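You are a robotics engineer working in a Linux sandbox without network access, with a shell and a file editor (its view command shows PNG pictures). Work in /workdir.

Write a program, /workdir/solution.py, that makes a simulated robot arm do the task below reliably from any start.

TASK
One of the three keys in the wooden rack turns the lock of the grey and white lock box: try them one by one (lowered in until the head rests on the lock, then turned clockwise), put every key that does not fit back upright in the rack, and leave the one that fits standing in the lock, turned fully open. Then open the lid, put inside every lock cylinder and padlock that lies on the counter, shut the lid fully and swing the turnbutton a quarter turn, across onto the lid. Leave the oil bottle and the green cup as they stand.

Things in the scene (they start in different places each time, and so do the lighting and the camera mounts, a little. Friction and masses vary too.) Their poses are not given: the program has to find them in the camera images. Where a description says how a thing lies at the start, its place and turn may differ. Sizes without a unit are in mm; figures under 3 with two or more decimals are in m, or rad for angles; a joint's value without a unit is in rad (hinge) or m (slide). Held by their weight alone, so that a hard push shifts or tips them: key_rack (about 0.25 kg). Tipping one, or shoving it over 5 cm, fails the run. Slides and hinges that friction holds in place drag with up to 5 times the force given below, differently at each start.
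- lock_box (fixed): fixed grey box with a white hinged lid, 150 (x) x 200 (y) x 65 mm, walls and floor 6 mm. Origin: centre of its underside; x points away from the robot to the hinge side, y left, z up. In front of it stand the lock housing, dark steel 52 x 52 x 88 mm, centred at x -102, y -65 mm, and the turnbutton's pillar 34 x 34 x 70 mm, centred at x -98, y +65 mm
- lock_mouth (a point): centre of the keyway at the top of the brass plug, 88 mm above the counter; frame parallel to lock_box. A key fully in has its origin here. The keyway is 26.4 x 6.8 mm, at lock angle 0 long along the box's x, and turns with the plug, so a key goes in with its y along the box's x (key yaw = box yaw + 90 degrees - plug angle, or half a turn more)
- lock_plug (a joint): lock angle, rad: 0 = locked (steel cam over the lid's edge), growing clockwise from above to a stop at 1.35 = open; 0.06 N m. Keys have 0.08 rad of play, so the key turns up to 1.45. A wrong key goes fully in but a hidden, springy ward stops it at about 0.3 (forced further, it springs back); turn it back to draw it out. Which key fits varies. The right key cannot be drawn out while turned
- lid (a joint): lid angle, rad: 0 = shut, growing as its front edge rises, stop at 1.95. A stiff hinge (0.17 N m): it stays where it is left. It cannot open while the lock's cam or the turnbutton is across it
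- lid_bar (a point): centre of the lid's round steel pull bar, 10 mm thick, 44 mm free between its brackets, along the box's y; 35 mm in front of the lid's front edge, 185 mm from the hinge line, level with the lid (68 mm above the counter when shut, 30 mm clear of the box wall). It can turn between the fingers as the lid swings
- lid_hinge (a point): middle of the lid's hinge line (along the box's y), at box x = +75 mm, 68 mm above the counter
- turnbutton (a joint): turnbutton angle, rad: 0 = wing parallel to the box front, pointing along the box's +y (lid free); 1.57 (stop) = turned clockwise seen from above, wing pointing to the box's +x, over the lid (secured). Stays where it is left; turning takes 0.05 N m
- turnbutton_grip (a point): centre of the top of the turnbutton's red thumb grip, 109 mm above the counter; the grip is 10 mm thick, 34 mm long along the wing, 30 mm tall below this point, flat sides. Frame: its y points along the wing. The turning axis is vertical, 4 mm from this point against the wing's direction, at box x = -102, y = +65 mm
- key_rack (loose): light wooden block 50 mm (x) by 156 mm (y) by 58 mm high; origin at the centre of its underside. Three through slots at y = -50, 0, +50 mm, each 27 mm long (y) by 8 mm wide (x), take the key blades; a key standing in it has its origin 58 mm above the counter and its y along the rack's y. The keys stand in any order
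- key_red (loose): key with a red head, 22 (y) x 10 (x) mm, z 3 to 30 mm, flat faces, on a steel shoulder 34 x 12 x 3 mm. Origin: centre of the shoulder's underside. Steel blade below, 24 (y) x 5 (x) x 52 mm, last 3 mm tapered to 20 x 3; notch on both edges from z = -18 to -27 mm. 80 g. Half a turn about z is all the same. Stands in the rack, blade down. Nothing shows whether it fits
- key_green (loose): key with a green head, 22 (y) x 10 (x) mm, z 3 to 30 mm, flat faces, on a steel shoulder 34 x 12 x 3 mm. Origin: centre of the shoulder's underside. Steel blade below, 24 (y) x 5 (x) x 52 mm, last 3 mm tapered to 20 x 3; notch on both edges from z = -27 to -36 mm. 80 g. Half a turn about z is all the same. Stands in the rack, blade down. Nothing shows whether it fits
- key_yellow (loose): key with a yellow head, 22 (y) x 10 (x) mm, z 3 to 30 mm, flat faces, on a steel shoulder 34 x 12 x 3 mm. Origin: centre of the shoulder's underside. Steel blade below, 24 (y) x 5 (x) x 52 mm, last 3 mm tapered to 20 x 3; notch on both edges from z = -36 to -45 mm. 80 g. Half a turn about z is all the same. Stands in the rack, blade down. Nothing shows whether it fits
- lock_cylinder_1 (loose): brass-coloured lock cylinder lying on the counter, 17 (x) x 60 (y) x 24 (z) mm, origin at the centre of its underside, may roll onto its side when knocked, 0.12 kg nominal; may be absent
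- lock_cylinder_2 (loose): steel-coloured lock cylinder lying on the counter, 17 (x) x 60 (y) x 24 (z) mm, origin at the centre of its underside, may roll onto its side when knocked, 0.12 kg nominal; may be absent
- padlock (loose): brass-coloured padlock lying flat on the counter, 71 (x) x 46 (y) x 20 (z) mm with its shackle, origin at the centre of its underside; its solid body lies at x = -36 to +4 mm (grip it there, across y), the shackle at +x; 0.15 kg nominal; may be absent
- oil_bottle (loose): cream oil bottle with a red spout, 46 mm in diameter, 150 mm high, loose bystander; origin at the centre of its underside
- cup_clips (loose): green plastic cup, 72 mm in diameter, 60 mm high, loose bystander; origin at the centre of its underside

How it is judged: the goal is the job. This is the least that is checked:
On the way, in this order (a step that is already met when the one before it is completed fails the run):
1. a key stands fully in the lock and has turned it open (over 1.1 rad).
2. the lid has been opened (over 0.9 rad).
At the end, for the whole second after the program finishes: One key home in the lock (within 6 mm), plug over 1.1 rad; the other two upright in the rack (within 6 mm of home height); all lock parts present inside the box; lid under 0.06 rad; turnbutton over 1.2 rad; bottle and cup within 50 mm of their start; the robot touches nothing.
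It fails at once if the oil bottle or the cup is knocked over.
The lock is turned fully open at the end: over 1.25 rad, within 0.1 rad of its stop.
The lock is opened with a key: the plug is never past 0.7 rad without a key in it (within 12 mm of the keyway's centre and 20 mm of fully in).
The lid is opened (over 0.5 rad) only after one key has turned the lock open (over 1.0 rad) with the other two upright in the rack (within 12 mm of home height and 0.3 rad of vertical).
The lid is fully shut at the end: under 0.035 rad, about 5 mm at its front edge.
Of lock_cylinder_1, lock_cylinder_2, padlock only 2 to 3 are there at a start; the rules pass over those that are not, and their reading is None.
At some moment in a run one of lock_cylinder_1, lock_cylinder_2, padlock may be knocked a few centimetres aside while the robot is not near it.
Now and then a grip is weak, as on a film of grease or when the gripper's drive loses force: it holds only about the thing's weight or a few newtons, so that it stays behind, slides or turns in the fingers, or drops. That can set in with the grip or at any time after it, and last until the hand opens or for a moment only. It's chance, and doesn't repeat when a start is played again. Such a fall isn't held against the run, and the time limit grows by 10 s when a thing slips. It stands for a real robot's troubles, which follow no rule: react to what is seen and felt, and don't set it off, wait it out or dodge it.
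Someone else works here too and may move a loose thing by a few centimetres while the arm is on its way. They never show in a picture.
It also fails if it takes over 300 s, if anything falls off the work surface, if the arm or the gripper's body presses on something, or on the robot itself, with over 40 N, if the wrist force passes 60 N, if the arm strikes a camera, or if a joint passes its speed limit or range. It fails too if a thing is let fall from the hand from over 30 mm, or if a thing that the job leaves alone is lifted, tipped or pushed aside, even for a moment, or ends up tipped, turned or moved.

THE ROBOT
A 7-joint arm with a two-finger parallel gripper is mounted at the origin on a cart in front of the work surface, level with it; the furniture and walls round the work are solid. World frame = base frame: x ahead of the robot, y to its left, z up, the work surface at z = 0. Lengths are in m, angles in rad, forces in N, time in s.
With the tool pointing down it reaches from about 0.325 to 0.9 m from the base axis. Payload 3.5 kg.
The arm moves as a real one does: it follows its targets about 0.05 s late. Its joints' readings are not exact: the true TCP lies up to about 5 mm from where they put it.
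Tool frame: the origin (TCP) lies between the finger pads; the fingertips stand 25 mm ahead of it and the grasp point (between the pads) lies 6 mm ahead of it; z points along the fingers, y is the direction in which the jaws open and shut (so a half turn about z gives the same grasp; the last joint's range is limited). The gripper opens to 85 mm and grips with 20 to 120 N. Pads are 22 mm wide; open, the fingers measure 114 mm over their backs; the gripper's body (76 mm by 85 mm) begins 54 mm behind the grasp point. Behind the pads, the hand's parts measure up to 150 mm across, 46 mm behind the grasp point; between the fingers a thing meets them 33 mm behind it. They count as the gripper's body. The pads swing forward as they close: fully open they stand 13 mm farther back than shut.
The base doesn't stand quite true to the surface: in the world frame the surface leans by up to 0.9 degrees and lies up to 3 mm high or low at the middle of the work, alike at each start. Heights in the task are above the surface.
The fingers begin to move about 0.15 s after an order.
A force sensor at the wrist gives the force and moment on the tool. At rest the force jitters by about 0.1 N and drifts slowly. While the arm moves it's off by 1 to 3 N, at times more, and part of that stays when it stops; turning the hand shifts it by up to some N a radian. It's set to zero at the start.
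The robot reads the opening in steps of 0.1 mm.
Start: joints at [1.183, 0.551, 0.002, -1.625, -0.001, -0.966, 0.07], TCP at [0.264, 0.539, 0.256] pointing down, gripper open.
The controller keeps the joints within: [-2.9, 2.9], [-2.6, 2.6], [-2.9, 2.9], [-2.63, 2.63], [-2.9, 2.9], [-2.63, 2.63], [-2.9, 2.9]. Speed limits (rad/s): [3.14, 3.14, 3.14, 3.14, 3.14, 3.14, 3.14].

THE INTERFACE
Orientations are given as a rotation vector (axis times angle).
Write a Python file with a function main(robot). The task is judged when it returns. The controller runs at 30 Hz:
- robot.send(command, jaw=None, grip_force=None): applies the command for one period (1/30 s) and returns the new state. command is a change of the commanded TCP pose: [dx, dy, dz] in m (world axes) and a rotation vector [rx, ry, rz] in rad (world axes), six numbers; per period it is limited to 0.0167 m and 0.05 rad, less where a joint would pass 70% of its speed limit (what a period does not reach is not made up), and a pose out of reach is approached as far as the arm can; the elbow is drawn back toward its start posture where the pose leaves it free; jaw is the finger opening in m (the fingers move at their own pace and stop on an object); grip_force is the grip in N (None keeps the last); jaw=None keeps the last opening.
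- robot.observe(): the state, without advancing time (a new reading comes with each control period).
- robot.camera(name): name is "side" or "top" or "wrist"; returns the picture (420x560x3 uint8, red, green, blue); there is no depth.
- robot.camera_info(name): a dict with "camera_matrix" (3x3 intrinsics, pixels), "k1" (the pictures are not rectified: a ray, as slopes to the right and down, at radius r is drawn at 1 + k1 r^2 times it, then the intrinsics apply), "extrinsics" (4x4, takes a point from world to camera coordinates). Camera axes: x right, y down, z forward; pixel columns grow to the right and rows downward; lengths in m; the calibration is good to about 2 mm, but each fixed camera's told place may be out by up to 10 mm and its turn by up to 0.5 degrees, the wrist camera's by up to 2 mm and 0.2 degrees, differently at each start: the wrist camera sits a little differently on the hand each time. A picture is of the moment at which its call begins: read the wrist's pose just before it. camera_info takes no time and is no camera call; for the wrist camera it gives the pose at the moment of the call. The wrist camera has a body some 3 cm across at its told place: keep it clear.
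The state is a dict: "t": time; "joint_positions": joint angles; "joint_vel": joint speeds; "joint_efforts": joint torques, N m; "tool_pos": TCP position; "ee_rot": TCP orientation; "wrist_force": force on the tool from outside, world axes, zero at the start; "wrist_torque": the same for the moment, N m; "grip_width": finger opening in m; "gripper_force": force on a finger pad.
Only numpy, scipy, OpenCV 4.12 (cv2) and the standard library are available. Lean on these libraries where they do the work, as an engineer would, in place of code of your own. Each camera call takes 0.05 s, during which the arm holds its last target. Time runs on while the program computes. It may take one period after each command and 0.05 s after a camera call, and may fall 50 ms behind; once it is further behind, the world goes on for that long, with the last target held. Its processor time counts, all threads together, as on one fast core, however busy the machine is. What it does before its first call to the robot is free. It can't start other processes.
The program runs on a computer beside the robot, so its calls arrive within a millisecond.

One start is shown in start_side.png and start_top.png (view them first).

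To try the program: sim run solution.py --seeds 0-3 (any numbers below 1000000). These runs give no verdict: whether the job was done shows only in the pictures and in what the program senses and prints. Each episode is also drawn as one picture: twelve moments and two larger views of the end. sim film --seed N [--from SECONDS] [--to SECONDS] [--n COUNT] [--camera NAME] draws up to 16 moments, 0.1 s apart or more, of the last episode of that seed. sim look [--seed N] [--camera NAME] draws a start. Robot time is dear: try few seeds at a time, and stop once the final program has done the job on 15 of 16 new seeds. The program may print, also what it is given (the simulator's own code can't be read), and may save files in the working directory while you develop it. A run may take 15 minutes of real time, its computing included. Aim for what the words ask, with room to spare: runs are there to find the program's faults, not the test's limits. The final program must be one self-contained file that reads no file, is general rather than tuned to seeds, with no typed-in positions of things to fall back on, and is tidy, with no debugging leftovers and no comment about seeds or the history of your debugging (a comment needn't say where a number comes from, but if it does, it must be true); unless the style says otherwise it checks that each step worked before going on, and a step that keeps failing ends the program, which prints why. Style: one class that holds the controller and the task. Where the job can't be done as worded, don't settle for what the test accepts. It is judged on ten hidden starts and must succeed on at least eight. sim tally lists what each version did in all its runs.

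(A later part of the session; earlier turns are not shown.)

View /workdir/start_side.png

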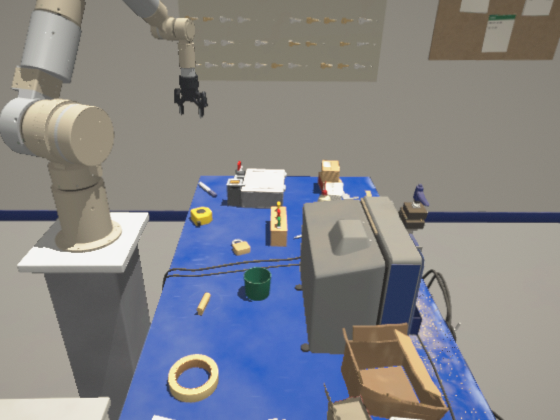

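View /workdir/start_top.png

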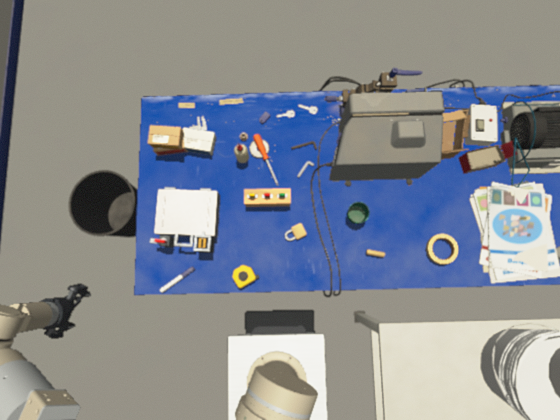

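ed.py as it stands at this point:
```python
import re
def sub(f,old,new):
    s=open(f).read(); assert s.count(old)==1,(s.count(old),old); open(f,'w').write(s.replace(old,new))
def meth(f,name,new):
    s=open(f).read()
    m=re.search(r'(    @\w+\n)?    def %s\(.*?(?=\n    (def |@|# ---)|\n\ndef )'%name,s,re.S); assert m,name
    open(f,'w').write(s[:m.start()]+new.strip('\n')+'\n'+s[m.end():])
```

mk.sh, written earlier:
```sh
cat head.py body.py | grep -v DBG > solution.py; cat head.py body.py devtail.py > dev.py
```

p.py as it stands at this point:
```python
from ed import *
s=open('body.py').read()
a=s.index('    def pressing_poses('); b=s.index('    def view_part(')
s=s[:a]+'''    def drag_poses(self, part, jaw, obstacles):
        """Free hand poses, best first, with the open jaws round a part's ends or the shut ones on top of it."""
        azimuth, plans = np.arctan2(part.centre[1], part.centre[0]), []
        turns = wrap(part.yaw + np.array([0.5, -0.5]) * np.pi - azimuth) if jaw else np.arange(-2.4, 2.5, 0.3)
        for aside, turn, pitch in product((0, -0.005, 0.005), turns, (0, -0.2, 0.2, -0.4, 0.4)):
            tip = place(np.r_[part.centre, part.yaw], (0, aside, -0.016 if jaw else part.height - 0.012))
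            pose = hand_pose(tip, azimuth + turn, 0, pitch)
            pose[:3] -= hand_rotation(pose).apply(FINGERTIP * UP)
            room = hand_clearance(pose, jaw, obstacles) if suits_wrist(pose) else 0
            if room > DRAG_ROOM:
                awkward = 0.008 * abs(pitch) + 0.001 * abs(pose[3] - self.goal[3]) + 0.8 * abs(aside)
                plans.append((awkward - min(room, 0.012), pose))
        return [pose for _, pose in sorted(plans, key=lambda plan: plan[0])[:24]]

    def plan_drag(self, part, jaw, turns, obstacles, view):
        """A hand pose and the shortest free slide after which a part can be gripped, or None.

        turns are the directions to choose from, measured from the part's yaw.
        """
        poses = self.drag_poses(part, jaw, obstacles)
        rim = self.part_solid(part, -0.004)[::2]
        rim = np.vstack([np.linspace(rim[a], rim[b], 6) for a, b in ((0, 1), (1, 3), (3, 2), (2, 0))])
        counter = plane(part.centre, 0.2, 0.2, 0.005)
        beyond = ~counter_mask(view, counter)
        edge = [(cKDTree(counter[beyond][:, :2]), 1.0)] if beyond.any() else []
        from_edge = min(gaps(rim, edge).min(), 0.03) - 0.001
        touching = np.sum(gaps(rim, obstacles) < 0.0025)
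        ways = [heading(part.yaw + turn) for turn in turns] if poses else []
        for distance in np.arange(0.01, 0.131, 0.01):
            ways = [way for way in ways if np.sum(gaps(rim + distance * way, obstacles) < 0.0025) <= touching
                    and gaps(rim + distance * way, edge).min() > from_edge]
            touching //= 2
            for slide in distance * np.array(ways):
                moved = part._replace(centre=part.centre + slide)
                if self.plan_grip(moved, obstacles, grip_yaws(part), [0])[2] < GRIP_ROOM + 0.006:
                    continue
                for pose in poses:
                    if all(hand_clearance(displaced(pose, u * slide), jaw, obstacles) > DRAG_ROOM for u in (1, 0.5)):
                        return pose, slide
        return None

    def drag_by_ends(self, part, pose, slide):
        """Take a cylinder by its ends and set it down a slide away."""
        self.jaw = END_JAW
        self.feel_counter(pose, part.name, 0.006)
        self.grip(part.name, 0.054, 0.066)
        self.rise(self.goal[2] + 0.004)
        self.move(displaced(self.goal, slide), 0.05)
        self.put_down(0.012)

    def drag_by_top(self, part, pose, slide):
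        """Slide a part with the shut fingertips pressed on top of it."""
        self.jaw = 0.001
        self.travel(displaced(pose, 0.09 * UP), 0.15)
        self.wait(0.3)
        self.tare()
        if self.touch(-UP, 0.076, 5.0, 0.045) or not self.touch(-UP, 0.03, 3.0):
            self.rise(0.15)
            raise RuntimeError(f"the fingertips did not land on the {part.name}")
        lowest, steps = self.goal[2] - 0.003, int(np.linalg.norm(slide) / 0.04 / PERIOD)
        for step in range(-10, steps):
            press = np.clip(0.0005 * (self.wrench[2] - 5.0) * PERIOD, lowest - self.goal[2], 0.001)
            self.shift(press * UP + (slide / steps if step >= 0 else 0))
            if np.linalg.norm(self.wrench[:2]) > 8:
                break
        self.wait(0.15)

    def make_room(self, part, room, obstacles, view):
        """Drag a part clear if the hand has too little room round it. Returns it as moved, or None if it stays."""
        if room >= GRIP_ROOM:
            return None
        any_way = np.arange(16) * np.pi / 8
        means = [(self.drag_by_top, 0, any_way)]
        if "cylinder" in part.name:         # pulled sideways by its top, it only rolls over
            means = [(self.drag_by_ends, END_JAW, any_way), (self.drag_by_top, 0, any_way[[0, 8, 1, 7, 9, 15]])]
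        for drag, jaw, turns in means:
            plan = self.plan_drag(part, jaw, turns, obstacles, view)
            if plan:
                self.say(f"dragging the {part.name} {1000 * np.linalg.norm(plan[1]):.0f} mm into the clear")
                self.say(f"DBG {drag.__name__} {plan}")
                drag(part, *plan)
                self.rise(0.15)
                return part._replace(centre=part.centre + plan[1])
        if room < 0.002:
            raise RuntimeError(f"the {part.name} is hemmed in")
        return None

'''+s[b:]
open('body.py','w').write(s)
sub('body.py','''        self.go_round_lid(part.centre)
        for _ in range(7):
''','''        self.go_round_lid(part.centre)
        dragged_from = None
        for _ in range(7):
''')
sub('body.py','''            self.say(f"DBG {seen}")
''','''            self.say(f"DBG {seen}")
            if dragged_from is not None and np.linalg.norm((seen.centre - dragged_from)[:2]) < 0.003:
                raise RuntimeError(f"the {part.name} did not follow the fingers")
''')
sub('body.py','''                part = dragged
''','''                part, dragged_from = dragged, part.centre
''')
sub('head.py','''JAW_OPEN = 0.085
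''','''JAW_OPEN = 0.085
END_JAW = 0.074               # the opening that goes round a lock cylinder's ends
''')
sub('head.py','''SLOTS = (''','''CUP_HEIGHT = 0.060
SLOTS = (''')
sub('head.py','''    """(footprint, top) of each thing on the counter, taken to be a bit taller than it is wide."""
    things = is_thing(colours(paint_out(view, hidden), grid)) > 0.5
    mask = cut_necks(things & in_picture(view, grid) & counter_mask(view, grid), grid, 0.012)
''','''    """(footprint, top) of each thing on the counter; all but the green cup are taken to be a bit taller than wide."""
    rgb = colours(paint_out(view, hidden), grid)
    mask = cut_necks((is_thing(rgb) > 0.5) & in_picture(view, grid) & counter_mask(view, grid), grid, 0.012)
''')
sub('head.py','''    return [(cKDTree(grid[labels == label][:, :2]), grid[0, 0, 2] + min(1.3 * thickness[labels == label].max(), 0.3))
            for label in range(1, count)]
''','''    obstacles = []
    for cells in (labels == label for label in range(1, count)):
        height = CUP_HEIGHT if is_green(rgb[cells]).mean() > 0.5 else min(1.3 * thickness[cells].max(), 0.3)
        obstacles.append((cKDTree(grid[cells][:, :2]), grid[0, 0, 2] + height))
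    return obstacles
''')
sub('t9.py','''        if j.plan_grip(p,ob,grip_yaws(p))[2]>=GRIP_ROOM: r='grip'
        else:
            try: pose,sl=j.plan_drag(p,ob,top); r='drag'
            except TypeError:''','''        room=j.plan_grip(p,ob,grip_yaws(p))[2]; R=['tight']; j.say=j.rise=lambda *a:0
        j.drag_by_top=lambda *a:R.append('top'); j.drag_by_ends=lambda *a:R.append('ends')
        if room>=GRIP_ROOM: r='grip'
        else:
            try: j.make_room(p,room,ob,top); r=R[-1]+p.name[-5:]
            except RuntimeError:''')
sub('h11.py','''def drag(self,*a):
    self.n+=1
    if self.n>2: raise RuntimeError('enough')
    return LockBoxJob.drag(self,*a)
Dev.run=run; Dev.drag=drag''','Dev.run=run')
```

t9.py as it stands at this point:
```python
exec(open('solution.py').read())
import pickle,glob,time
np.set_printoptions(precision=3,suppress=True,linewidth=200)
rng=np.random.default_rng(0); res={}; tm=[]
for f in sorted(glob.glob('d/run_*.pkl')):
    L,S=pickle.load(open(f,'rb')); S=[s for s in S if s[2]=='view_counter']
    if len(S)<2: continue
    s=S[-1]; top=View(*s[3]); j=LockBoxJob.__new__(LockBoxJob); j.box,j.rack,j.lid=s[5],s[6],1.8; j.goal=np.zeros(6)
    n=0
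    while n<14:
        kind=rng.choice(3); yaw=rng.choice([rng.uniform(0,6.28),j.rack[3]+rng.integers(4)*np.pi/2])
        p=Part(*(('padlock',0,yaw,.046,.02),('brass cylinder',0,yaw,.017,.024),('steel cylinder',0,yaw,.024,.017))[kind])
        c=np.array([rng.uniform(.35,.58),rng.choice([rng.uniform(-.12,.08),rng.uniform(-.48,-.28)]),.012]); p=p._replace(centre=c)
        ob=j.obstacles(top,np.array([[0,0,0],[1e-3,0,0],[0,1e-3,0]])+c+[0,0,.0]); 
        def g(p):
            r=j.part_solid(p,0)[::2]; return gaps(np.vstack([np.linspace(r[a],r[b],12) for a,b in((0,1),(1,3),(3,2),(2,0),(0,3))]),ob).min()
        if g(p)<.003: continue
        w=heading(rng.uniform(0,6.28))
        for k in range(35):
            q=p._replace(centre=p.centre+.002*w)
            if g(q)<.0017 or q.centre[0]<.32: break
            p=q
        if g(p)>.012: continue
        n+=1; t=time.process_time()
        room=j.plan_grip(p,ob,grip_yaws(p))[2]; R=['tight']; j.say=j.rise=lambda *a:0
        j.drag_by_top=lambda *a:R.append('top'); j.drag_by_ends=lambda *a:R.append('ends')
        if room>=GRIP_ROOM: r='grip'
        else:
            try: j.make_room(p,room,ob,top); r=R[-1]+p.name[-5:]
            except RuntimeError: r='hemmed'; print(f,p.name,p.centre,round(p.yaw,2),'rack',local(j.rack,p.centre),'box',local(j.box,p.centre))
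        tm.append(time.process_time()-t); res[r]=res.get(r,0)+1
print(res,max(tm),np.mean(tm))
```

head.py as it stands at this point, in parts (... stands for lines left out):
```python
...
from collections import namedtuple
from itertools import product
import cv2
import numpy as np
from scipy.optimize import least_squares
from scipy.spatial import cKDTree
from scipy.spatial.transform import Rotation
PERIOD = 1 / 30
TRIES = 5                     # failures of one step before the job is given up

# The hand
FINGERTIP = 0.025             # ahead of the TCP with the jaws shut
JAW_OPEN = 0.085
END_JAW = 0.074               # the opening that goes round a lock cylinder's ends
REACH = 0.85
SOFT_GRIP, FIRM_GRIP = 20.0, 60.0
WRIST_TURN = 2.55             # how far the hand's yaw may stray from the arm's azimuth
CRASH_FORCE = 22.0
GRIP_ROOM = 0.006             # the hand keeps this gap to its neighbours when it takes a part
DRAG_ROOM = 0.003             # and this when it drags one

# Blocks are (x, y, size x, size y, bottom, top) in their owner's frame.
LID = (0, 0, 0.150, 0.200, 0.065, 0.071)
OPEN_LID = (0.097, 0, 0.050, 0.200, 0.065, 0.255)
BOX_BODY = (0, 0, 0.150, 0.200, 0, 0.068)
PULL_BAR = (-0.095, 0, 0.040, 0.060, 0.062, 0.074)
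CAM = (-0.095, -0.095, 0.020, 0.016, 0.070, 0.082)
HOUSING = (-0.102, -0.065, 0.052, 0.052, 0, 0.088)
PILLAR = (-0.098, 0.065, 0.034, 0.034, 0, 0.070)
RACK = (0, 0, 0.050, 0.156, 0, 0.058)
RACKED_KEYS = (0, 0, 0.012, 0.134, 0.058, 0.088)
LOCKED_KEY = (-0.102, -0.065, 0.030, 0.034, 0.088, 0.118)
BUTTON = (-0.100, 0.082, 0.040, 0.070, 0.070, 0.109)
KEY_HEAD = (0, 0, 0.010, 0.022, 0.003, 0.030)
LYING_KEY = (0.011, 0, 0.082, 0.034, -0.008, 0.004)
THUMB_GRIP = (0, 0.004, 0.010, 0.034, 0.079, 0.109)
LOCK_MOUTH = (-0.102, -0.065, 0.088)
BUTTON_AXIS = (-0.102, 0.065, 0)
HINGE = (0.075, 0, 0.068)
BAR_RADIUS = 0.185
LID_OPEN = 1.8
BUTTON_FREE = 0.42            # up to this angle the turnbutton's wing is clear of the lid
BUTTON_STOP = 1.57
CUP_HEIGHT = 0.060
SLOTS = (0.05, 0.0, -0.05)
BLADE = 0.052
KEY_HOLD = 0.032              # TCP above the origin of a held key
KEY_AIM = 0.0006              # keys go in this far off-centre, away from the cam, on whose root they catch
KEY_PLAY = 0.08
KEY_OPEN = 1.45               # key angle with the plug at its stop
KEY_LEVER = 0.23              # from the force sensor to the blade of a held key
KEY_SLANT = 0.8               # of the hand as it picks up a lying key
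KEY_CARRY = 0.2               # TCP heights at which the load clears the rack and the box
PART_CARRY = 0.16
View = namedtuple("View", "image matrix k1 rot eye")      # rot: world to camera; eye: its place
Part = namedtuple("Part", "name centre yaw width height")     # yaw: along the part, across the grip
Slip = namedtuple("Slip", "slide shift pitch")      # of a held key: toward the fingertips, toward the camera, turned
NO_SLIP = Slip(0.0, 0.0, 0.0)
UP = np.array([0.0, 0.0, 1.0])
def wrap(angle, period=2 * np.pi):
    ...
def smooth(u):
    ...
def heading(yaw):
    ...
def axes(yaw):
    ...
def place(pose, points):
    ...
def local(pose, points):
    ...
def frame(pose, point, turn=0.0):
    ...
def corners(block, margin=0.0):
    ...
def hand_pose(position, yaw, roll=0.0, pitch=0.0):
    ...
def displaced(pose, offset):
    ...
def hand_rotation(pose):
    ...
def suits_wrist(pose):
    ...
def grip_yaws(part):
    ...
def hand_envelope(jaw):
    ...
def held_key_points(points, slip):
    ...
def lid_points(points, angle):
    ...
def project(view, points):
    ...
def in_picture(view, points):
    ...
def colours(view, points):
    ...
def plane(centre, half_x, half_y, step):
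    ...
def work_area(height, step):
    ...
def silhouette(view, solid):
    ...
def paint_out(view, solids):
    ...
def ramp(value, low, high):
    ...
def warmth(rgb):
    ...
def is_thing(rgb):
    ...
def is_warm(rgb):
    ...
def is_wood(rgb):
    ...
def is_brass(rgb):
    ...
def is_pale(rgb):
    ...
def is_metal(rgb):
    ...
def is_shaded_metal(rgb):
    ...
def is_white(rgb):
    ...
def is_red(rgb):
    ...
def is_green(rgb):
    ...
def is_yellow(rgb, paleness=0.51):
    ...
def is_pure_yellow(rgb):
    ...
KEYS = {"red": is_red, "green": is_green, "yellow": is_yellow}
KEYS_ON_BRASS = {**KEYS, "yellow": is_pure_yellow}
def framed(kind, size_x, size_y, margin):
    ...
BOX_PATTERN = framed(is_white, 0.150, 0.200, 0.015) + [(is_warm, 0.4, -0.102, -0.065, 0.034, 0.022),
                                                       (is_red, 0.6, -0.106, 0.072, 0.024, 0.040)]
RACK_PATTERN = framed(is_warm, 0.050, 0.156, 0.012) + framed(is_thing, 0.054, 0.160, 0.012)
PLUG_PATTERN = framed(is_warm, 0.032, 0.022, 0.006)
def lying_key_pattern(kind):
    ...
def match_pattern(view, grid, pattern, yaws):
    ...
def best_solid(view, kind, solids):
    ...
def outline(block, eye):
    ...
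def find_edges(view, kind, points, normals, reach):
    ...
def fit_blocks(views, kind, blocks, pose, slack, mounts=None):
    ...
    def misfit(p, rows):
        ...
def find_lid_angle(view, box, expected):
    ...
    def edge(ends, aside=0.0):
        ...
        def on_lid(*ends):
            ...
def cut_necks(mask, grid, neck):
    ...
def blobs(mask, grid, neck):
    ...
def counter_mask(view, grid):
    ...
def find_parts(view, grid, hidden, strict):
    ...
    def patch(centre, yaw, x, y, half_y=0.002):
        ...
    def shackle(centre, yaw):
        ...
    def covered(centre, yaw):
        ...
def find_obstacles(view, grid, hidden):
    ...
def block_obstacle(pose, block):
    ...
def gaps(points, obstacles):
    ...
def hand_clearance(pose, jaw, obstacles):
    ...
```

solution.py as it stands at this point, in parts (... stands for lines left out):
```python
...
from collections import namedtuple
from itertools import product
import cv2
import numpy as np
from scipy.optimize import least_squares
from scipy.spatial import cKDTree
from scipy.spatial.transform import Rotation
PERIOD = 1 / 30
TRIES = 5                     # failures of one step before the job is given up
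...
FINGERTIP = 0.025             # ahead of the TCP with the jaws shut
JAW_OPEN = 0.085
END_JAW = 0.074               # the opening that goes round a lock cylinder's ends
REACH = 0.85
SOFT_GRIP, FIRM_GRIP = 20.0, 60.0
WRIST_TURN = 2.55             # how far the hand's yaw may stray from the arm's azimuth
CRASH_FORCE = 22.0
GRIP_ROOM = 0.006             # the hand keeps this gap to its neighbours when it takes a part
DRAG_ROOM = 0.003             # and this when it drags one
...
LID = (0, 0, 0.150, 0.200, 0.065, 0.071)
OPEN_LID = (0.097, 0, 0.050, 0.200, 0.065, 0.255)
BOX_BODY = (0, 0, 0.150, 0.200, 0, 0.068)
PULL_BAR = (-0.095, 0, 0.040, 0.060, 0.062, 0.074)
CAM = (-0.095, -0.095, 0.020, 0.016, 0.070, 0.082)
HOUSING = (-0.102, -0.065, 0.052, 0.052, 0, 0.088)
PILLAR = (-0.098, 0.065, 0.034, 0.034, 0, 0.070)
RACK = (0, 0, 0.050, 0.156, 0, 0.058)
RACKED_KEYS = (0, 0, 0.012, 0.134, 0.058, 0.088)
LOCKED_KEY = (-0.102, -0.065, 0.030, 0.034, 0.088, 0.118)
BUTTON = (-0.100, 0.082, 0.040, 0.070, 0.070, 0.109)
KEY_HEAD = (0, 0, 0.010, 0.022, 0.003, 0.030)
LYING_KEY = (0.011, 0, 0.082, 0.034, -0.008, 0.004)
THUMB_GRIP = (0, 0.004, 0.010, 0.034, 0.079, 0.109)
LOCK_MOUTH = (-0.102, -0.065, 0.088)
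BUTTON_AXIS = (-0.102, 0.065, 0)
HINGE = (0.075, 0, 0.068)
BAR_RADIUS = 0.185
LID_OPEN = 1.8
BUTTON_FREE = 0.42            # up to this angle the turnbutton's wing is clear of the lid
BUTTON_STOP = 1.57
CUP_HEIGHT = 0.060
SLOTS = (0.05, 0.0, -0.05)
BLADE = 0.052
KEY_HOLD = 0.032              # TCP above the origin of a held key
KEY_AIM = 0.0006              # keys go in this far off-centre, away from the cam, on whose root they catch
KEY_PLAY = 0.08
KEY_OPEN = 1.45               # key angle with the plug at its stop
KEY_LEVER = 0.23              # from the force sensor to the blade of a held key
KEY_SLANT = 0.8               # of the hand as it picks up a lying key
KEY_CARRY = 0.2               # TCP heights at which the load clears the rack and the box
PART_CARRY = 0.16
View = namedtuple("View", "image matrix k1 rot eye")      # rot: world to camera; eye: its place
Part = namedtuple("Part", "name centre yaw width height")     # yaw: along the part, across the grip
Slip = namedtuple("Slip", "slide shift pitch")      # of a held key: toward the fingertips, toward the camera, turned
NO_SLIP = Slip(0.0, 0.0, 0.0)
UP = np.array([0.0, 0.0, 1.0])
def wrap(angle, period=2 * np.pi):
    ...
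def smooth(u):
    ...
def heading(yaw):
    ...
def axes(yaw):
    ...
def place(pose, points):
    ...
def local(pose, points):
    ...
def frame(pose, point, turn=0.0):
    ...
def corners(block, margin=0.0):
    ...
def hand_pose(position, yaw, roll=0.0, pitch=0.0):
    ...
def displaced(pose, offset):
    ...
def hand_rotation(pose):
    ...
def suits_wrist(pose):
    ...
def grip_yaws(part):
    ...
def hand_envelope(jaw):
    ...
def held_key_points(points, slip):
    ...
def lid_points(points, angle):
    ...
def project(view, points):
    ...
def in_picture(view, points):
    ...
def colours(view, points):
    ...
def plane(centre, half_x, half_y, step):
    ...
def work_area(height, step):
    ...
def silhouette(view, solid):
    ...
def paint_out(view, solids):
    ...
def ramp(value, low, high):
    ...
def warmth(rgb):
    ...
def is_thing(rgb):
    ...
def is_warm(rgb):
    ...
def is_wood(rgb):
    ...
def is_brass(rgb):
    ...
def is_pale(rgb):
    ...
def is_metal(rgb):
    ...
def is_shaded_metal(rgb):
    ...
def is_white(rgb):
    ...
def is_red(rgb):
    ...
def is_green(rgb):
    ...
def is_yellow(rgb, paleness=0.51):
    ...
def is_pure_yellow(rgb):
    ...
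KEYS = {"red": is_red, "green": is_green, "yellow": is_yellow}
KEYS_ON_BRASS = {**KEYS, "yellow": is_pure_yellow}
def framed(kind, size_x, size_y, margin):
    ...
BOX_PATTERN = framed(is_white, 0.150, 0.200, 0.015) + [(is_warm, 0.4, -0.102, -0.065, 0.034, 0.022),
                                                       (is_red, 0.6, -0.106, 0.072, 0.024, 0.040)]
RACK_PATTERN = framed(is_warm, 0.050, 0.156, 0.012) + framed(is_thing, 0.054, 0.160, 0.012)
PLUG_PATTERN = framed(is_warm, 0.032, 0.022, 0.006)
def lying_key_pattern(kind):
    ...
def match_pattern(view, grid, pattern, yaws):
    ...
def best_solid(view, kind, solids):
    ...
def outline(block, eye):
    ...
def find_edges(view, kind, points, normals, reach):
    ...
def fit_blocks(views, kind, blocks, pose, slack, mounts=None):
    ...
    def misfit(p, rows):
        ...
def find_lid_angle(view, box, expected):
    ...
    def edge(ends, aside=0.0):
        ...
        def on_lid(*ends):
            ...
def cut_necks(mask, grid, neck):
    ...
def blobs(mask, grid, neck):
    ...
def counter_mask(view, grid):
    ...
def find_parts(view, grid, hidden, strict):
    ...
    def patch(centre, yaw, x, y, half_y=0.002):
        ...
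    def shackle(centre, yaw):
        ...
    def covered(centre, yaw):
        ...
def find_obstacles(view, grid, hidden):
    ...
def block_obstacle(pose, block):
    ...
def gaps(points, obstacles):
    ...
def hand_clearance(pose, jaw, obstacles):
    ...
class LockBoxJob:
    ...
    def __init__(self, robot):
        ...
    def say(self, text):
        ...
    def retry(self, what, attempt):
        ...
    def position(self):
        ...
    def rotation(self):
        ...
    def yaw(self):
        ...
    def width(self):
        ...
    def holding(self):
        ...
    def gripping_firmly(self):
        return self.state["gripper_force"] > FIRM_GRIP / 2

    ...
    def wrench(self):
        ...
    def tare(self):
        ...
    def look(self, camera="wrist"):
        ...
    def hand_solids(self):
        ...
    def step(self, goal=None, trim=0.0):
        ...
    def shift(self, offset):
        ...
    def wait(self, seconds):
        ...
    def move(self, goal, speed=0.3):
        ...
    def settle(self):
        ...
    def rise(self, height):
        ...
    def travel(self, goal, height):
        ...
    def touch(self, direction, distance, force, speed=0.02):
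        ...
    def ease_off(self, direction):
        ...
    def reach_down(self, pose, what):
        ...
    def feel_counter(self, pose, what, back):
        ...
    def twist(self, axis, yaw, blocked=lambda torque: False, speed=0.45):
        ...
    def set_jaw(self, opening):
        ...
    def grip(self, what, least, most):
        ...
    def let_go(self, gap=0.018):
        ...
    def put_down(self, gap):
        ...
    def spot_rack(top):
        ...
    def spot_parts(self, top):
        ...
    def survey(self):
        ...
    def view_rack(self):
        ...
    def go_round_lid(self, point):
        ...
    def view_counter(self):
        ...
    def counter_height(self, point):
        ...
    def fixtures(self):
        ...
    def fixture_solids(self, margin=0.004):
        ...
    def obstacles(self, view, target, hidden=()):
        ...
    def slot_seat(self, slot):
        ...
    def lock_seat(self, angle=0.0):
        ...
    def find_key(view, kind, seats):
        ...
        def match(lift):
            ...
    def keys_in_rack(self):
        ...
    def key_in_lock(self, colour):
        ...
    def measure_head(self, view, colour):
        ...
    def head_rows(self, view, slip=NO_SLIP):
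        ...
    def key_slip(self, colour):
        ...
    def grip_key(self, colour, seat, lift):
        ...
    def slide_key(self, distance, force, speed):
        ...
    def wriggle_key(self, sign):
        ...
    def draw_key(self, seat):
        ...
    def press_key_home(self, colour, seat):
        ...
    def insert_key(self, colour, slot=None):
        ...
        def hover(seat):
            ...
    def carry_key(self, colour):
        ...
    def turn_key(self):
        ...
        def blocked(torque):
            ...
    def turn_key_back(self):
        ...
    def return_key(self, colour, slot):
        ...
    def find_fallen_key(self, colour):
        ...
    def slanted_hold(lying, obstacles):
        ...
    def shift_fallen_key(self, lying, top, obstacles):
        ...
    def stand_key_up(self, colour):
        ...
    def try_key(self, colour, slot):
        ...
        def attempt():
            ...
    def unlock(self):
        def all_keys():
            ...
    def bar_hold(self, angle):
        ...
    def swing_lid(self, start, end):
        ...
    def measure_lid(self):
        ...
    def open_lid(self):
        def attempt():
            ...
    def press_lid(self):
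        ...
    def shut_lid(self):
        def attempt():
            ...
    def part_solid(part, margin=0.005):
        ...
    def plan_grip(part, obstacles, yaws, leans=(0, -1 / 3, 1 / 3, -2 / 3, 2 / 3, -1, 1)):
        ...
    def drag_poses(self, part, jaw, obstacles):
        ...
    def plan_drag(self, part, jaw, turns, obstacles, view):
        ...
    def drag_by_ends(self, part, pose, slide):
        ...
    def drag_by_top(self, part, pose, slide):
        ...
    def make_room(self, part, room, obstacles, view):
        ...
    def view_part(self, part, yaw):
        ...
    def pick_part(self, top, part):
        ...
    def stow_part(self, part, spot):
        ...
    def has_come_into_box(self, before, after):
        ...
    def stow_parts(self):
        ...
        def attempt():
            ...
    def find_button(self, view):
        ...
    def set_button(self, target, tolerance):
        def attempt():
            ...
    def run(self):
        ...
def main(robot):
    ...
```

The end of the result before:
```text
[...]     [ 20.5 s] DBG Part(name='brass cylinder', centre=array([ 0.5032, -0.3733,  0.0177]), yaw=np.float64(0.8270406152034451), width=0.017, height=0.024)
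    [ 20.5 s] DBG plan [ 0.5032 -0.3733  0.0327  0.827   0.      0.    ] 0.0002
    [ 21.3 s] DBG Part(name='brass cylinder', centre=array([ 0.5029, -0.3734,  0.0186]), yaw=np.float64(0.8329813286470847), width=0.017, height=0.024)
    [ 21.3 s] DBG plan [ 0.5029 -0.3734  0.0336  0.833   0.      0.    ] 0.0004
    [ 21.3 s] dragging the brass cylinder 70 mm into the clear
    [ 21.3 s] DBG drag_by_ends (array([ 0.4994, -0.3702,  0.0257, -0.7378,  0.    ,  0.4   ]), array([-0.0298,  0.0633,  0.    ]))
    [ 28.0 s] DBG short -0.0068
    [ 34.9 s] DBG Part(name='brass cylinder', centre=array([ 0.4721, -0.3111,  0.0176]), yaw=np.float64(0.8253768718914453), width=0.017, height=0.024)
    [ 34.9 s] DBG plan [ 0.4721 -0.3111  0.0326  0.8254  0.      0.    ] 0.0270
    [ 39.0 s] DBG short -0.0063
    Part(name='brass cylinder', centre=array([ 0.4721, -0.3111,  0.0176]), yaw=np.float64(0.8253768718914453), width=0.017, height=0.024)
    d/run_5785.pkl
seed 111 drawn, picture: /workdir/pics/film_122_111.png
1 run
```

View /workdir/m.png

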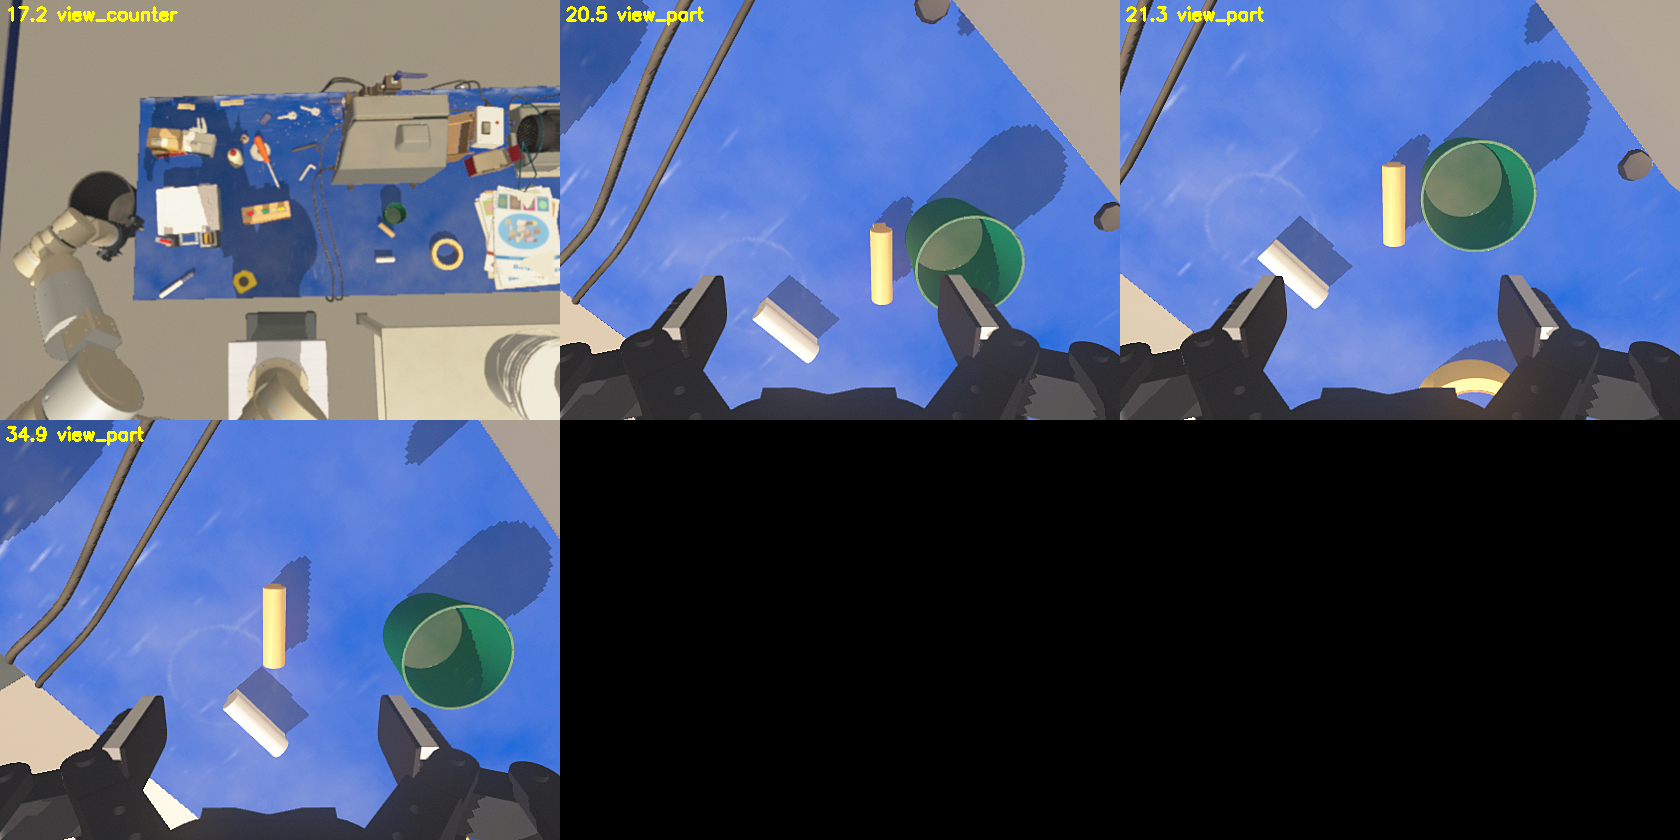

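```bash
cd /workdir && cat > p.py <<'EOF'
from ed import *
sub('body.py','''        for aside, turn, pitch in product((0, -0.005, 0.005), turns,''','''        asides = (0, -0.004, 0.004, -0.008, 0.008) if jaw else (0, -0.005, 0.005)
        for aside, turn, pitch in product(asides, turns,''')
sub('body.py','''            means = [(self.drag_by_ends, END_JAW, any_way), (self.drag_by_top, 0, any_way[[0, 8, 1, 7, 9, 15]])]
''','''            means[:0] = [(self.drag_by_ends, END_JAW, any_way), (self.drag_by_top, 0, any_way[[0, 8, 1, 7, 9, 15]])]
''')
EOF
python3 p.py; sh mk.sh; python3 t9.py; cat > h12.py <<'EOF'
def run(self):
    self.survey(); self.view_rack(); self.wait(2); top=self.view_counter()
    try: print(self.pick_part(top,self.parts['brass cylinder']))
    except RuntimeError as e: print(e)
Dev.run=run; END_JAW=0.5
EOF
cat dev.py h12.py > e11.py; sim run e11.py --seeds 111 | tee o.txt
```

```text
d/run_5404.pkl brass cylinder [0.517 0.035 0.012] 2.56 rack [-0.092  0.018  0.012] box [-0.014 -0.2    0.015]
{'grip': 51, 'topinder': 13, 'topdlock': 28, 'endsinder': 19, 'hemmed': 1} 0.8613002600000002 0.1602142929821428
seed 111: ran (33.39 s, 0.88 s of it while the program computed)
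  peaks (forces smoothed over 0.04 s; joint_speed as a share of its limit): {'wrist_N': 13.18, 'joint_speed': 0.49}; upsets: ['lock_cylinder_1 knocked at 13.7 s']
  printed:
    [  8.4 s] DBG button 0.24 0.84
    [  8.4 s] the box stands at x 0.579, y 0.282, turned 0.06 rad; on the counter: brass cylinder, steel cylinder
    [  8.4 s] DBG z -0.0043 offset [0.0012 0.0007] share 0.49 top [-0.0087  0.0078 -0.0043]
    [ 17.1 s] DBG rack from top [-0.0044 -0.005   0.     -0.0022]
    [ 20.5 s] DBG Part(name='brass cylinder', centre=array([ 0.5032, -0.3733,  0.0177]), yaw=np.float64(0.8270406152034451), width=0.017, height=0.024)
    [ 20.5 s] DBG plan [ 0.5032 -0.3733  0.0327  0.827   0.      0.    ] 0.0002
    [ 21.3 s] DBG Part(name='brass cylinder', centre=array([ 0.5028, -0.3733,  0.0187]), yaw=np.float64(0.8329813286470847), width=0.017, height=0.024)
    [ 21.3 s] DBG plan [ 0.5028 -0.3733  0.0337  0.833   0.      0.    ] 0.0004
    [ 21.3 s] dragging the brass cylinder 70 mm into the clear
    [ 21.3 s] DBG drag_by_ends (array([ 0.4956, -0.3668,  0.0257, -0.7378,  0.    ,  0.4   ]), array([-0.0298,  0.0633,  0.    ]))
    [ 28.2 s] DBG short -0.0111
    [ 29.3 s] the pads press the brass cylinder with only 25 N
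    [ 30.5 s] the pads press the brass cylinder with only 25 N
    [ 31.7 s] the pads press the brass cylinder with only 5 N
    the grip on the brass cylinder stays weak
    d/run_5785.pkl
seed 111 drawn, picture: /workdir/pics/film_123_111.png
1 run
```

```bash
cd /workdir && cat lg.py; python3 lg.py 5785 27.8 32 3; sim film --seed 111 --from 28 --to 32 --n 9 --camera wrist
```

```text
import sys,pickle,numpy as np
np.set_printoptions(precision=3,suppress=True,linewidth=220)
L,S=pickle.load(open(f'd/run_{sys.argv[1]}.pkl','rb'))
Z=[s for s in L if float(sys.argv[2])<=s['t']<=float(sys.argv[3])][::int(sys.argv[4]) if len(sys.argv)>4 else 1]
for s in Z: print('%.2f'%s['t'],(s['goal'][:3]*1e3).round(1),s['goal'][3:],((s['tool_pos']-s['goal'][:3])*1e3).round(1),s['wrist_force'].round(1),s['wrist_torque'],'%.1f %.0f'%(s['grip_width']*1e3,s['gripper_force']))
27.82 [ 498.9 -369.8   15.3] [-0.738  0.     0.4  ] [-0.  -0.3 -0.1] [-5.5  4.4 15.9] [0.732 0.037 0.233] 85.4 8
27.93 [ 498.9 -369.8   15.3] [-0.738  0.     0.4  ] [-0.  -0.3  0.1] [-4.2  2.1  8.4] [0.64  0.275 0.162] 85.4 4
28.02 [ 498.8 -369.6   15.7] [-0.738  0.     0.4  ] [ 0.1 -0.4 -0.3] [-3.9  1.2  7.1] [0.49  0.29  0.115] 85.4 3
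28.12 [ 498.6 -369.5   16.1] [-0.738  0.     0.4  ] [ 0.2 -0.5 -0.6] [-3.  -1.1  3.1] [0.29  0.338 0.04 ] 85.4 1
28.23 [ 498.1 -369.1   17.7] [-0.738  0.     0.4  ] [ 0.7 -0.7 -1.9] [-1.8 -1.6  0.2] [0.248 0.22  0.017] 85.4 0
28.32 [ 497.  -368.    21.4] [-0.738  0.     0.4  ] [ 0.6 -0.8 -2.6] [-1.  -2.3 -0.1] [0.265 0.231 0.017] 85.4 0
28.43 [ 496.9 -367.9   21.8] [-0.738  0.     0.4  ] [ 0.6 -0.6  1.5] [-1.6 -1.4  0.6] [0.243 0.21  0.023] 85.4 0
28.52 [ 496.9 -367.9   21.8] [-0.738  0.     0.4  ] [ 0.4 -0.4  1. ] [-1.5 -1.1  0.4] [0.272 0.258 0.022] 85.4 0
28.62 [ 496.9 -367.9   21.8] [-0.738  0.     0.4  ] [ 0.6 -0.4  0.8] [-1.2 -1.5  0.2] [0.251 0.221 0.026] 75.5 0
28.73 [ 496.9 -367.9   21.8] [-0.738  0.     0.4  ] [ 0.4 -0.3  0.6] [-4.3  3.7 16.2] [ 0.479 -0.197  0.21 ] 61.5 9
28.82 [ 496.9 -367.9   21.8] [-0.738  0.     0.4  ] [ 0.4 -0.6  1. ] [-3.6  2.4 15. ] [ 0.354 -0.176  0.222] 59.5 33
28.93 [ 496.9 -367.9   22. ] [-0.738  0.     0.4  ] [ 0.4 -0.6  0.9] [-2.7  1.  11.1] [ 0.29  -0.092  0.167] 59.5 30
29.02 [ 496.9 -367.9   22.4] [-0.738  0.     0.4  ] [ 0.6 -1.   0.6] [-1.1 -1.6  6. ] [ 0.023 -0.114  0.021] 59.3 26
29.12 [ 496.9 -367.9   22.6] [-0.738  0.     0.4  ] [ 0.6 -0.9  0.4] [-1.1 -1.9  5. ] [ 0.041 -0.073  0.014] 59.3 25
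29.23 [ 496.9 -367.9   22.7] [-0.738  0.     0.4  ] [ 0.3 -0.7  0.3] [-1.1 -1.9  5. ] [ 0.061 -0.05   0.02 ] 59.3 25
29.32 [ 496.9 -367.9   22.8] [-0.738  0.     0.4  ] [ 0.1 -0.5  0.2] [-1.2 -2.   4.3] [ 0.082 -0.005  0.024] 59.3 25
29.43 [ 496.9 -367.9   22.8] [-0.738  0.     0.4  ] [ 0.  -0.4  0.2] [-1.2 -1.9  4.2] [ 0.092 -0.001  0.013] 59.5 22
29.52 [ 496.9 -367.9   22.8] [-0.738  0.     0.4  ] [-0.7  0.4 -0.5] [-1.5 -1.5  0.4] [0.277 0.259 0.025] 69.9 0
29.62 [ 496.9 -367.9   22.8] [-0.738  0.     0.4  ] [-0.5  0.3 -0.2] [-1.2 -1.7  0.6] [0.244 0.21  0.022] 71.4 0
29.73 [ 496.9 -367.9   22.8] [-0.738  0.     0.4  ] [-0.6  0.3 -0.3] [-1.1 -1.3  0.7] [0.247 0.231 0.018] 71.4 0
29.82 [ 496.9 -367.9   22.8] [-0.738  0.     0.4  ] [-0.4  0.1 -0.1] [-1.3 -1.4  0.4] [0.253 0.229 0.014] 71.4 0
29.93 [ 496.9 -367.9   22.8] [-0.738  0.     0.4  ] [-0.2 -0.1  0.1] [-1.1 -1.2  1.2] [0.322 0.14  0.06 ] 60.8 0
30.02 [ 496.9 -367.9   22.8] [-0.738  0.     0.4  ] [-0.1 -0.1  0.2] [-2.   0.2  5.6] [0.342 0.093 0.1  ] 59.5 24
30.12 [ 496.9 -367.9   22.8] [-0.738  0.     0.4  ] [-0.1 -0.1  0.3] [-1.9 -0.7  3. ] [0.32  0.217 0.049] 59.5 23
30.23 [ 496.9 -367.9   22.8] [-0.738  0.     0.4  ] [ 0.  -0.3  0.4] [-1.5 -1.4  1.1] [0.252 0.178 0.025] 59.3 25
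30.32 [ 496.9 -367.9   22.8] [-0.738  0.     0.4  ] [ 0.  -0.3  0.4] [-1.4 -1.6  0.8] [0.251 0.197 0.015] 59.3 26
30.43 [ 496.9 -367.9   22.8] [-0.738  0.     0.4  ] [ 0.  -0.3  0.4] [-1.4 -1.6  0.6] [0.262 0.208 0.011] 59.3 25
30.52 [ 496.9 -367.9   22.8] [-0.738  0.     0.4  ] [ 0.  -0.3  0.4] [-1.3 -1.8  0.2] [0.273 0.216 0.018] 59.3 25
30.62 [ 496.9 -367.9   22.8] [-0.738  0.     0.4  ] [-0.  -0.3  0.4] [-1.4 -1.4  0.4] [0.268 0.225 0.016] 59.3 25
30.73 [ 496.9 -367.9   22.8] [-0.738  0.     0.4  ] [ 0.  -0.3  0.5] [-1.3 -1.3  0.5] [0.252 0.22  0.017] 69.8 0
30.82 [ 496.9 -367.9   22.8] [-0.738  0.     0.4  ] [ 0.1 -0.3  0.5] [-1.4 -1.7  0.5] [0.257 0.229 0.024] 71.4 0
30.93 [ 496.9 -367.9   22.8] [-0.738  0.     0.4  ] [ 0.1 -0.3  0.5] [-1.2 -1.6  0.5] [0.247 0.226 0.017] 71.4 0
31.02 [ 496.9 -367.9   22.8] [-0.738  0.     0.4  ] [-0.  -0.3  0.4] [-1.3 -1.7  0.3] [0.258 0.228 0.018] 71.4 0
31.12 [ 496.9 -367.9   22.8] [-0.738  0.     0.4  ] [-0.  -0.3  0.3] [-1.3 -1.6  0.4] [0.251 0.225 0.017] 60.8 0
31.23 [ 496.9 -367.9   22.8] [-0.738  0.     0.4  ] [ 0.2 -0.4  0.5] [-1.8 -1.5  2.9] [0.213 0.196 0.006] 59.3 24
31.32 [ 496.9 -367.9   22.8] [-0.738  0.     0.4  ] [ 0.2 -0.4  0.5] [-1.5 -1.1  2.7] [0.213 0.124 0.03 ] 59.3 23
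31.43 [ 496.9 -367.9   22.8] [-0.738  0.     0.4  ] [ 0.1 -0.3  0.3] [-0.9 -1.5  1.8] [0.227 0.076 0.051] 59.8 9
31.52 [ 496.9 -367.9   22.8] [-0.738  0.     0.4  ] [ 0.1 -0.3  0.3] [-1.2 -1.6  2. ] [0.205 0.126 0.027] 59.8 5
31.62 [ 496.9 -367.9   22.8] [-0.738  0.     0.4  ] [ 0.  -0.3  0.3] [-1.1 -1.7  1.5] [0.21  0.108 0.029] 59.8 5
31.73 [ 496.9 -367.9   22.8] [-0.738  0.     0.4  ] [ 0.  -0.3  0.3] [-1.2 -1.5  1.3] [0.199 0.11  0.032] 59.8 5
31.82 [ 496.9 -367.9   22.8] [-0.738  0.     0.4  ] [ 0.  -0.3  0.3] [-1.  -1.8  1.7] [0.186 0.103 0.025] 59.8 5
31.93 [ 496.9 -367.9   22.8] [-0.738  0.     0.4  ] [-0.4 -0.   0. ] [-1.  -1.4  0.5] [0.259 0.236 0.021] 70.2 0
picture: /workdir/pics/part_4_111.png
```

```bash
cd /workdir && cat > p.py <<'EOF'
from ed import *
sub('body.py','''> FIRM_GRIP / 2''','''> WEAK_GRIP''')
sub('head.py','''SOFT_GRIP, FIRM_GRIP = 20.0, 60.0
''','''SOFT_GRIP, FIRM_GRIP = 20.0, 60.0
WEAK_GRIP = 18.0              # a pad that reads less than this is not to be trusted with a load
''')
sub('h12.py','Dev.run=run; END_JAW=0.5','''def plan_drag(self,part,jaw,*a): return None if jaw else LockBoxJob.plan_drag(self,part,jaw,*a)
Dev.run=run; Dev.plan_drag=plan_drag''')
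EOF
python3 p.py; sh mk.sh; cat dev.py h12.py > e11.py; sim run e11.py --seeds 111 | tee o.txt
```

```text
seed 111: ran (42.38 s, 0.98 s of it while the program computed)
  peaks (forces smoothed over 0.04 s; joint_speed as a share of its limit): {'wrist_N': 12.85, 'joint_speed': 0.49}; upsets: ['lock_cylinder_1 knocked at 13.7 s']
  printed:
    [  8.4 s] DBG button 0.24 0.84
    [  8.4 s] the box stands at x 0.579, y 0.282, turned 0.06 rad; on the counter: brass cylinder, steel cylinder
    [  8.4 s] DBG z -0.0043 offset [0.0012 0.0007] share 0.49 top [-0.0087  0.0078 -0.0043]
    [ 17.2 s] DBG rack from top [-0.0044 -0.005   0.     -0.0025]
    [ 20.5 s] DBG Part(name='brass cylinder', centre=array([ 0.5032, -0.3733,  0.0177]), yaw=np.float64(0.8270406152034451), width=0.017, height=0.024)
    [ 20.5 s] DBG plan [ 0.5032 -0.3733  0.0327  0.827   0.      0.    ] 0.0002
    [ 21.3 s] DBG Part(name='brass cylinder', centre=array([ 0.5028, -0.3733,  0.0187]), yaw=np.float64(0.8329813286470847), width=0.017, height=0.024)
    [ 21.3 s] DBG plan [ 0.5028 -0.3733  0.0337  0.833   0.      0.    ] 0.0004
    [ 21.3 s] dragging the brass cylinder 100 mm into the clear
    [ 21.3 s] DBG drag_by_top (array([ 0.495 , -0.3675,  0.0537, -0.6387,  0.    ,  0.4   ]), array([-0.0673, -0.074 ,  0.    ]))
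    [ 33.7 s] DBG Part(name='brass cylinder', centre=array([ 0.4384, -0.4452,  0.0198]), yaw=np.float64(0.8441540883682942), width=0.017, height=0.024)
    [ 33.7 s] DBG plan [ 0.4384 -0.4452  0.0348  0.8442  0.      0.    ] 0.0135
    [ 37.6 s] DBG short -0.0078
    [ 38.7 s] the pads press the brass cylinder with only 4 N
    [ 39.9 s] the pads press the brass cylinder with only 7 N
    Part(name='brass cylinder', centre=array([ 0.4384, -0.4452,  0.0198]), yaw=np.float64(0.8441540883682942), width=0.017, height=0.024)
    d/run_5785.pkl
seed 111 drawn, picture: /workdir/pics/film_124_111.png
1 run
```

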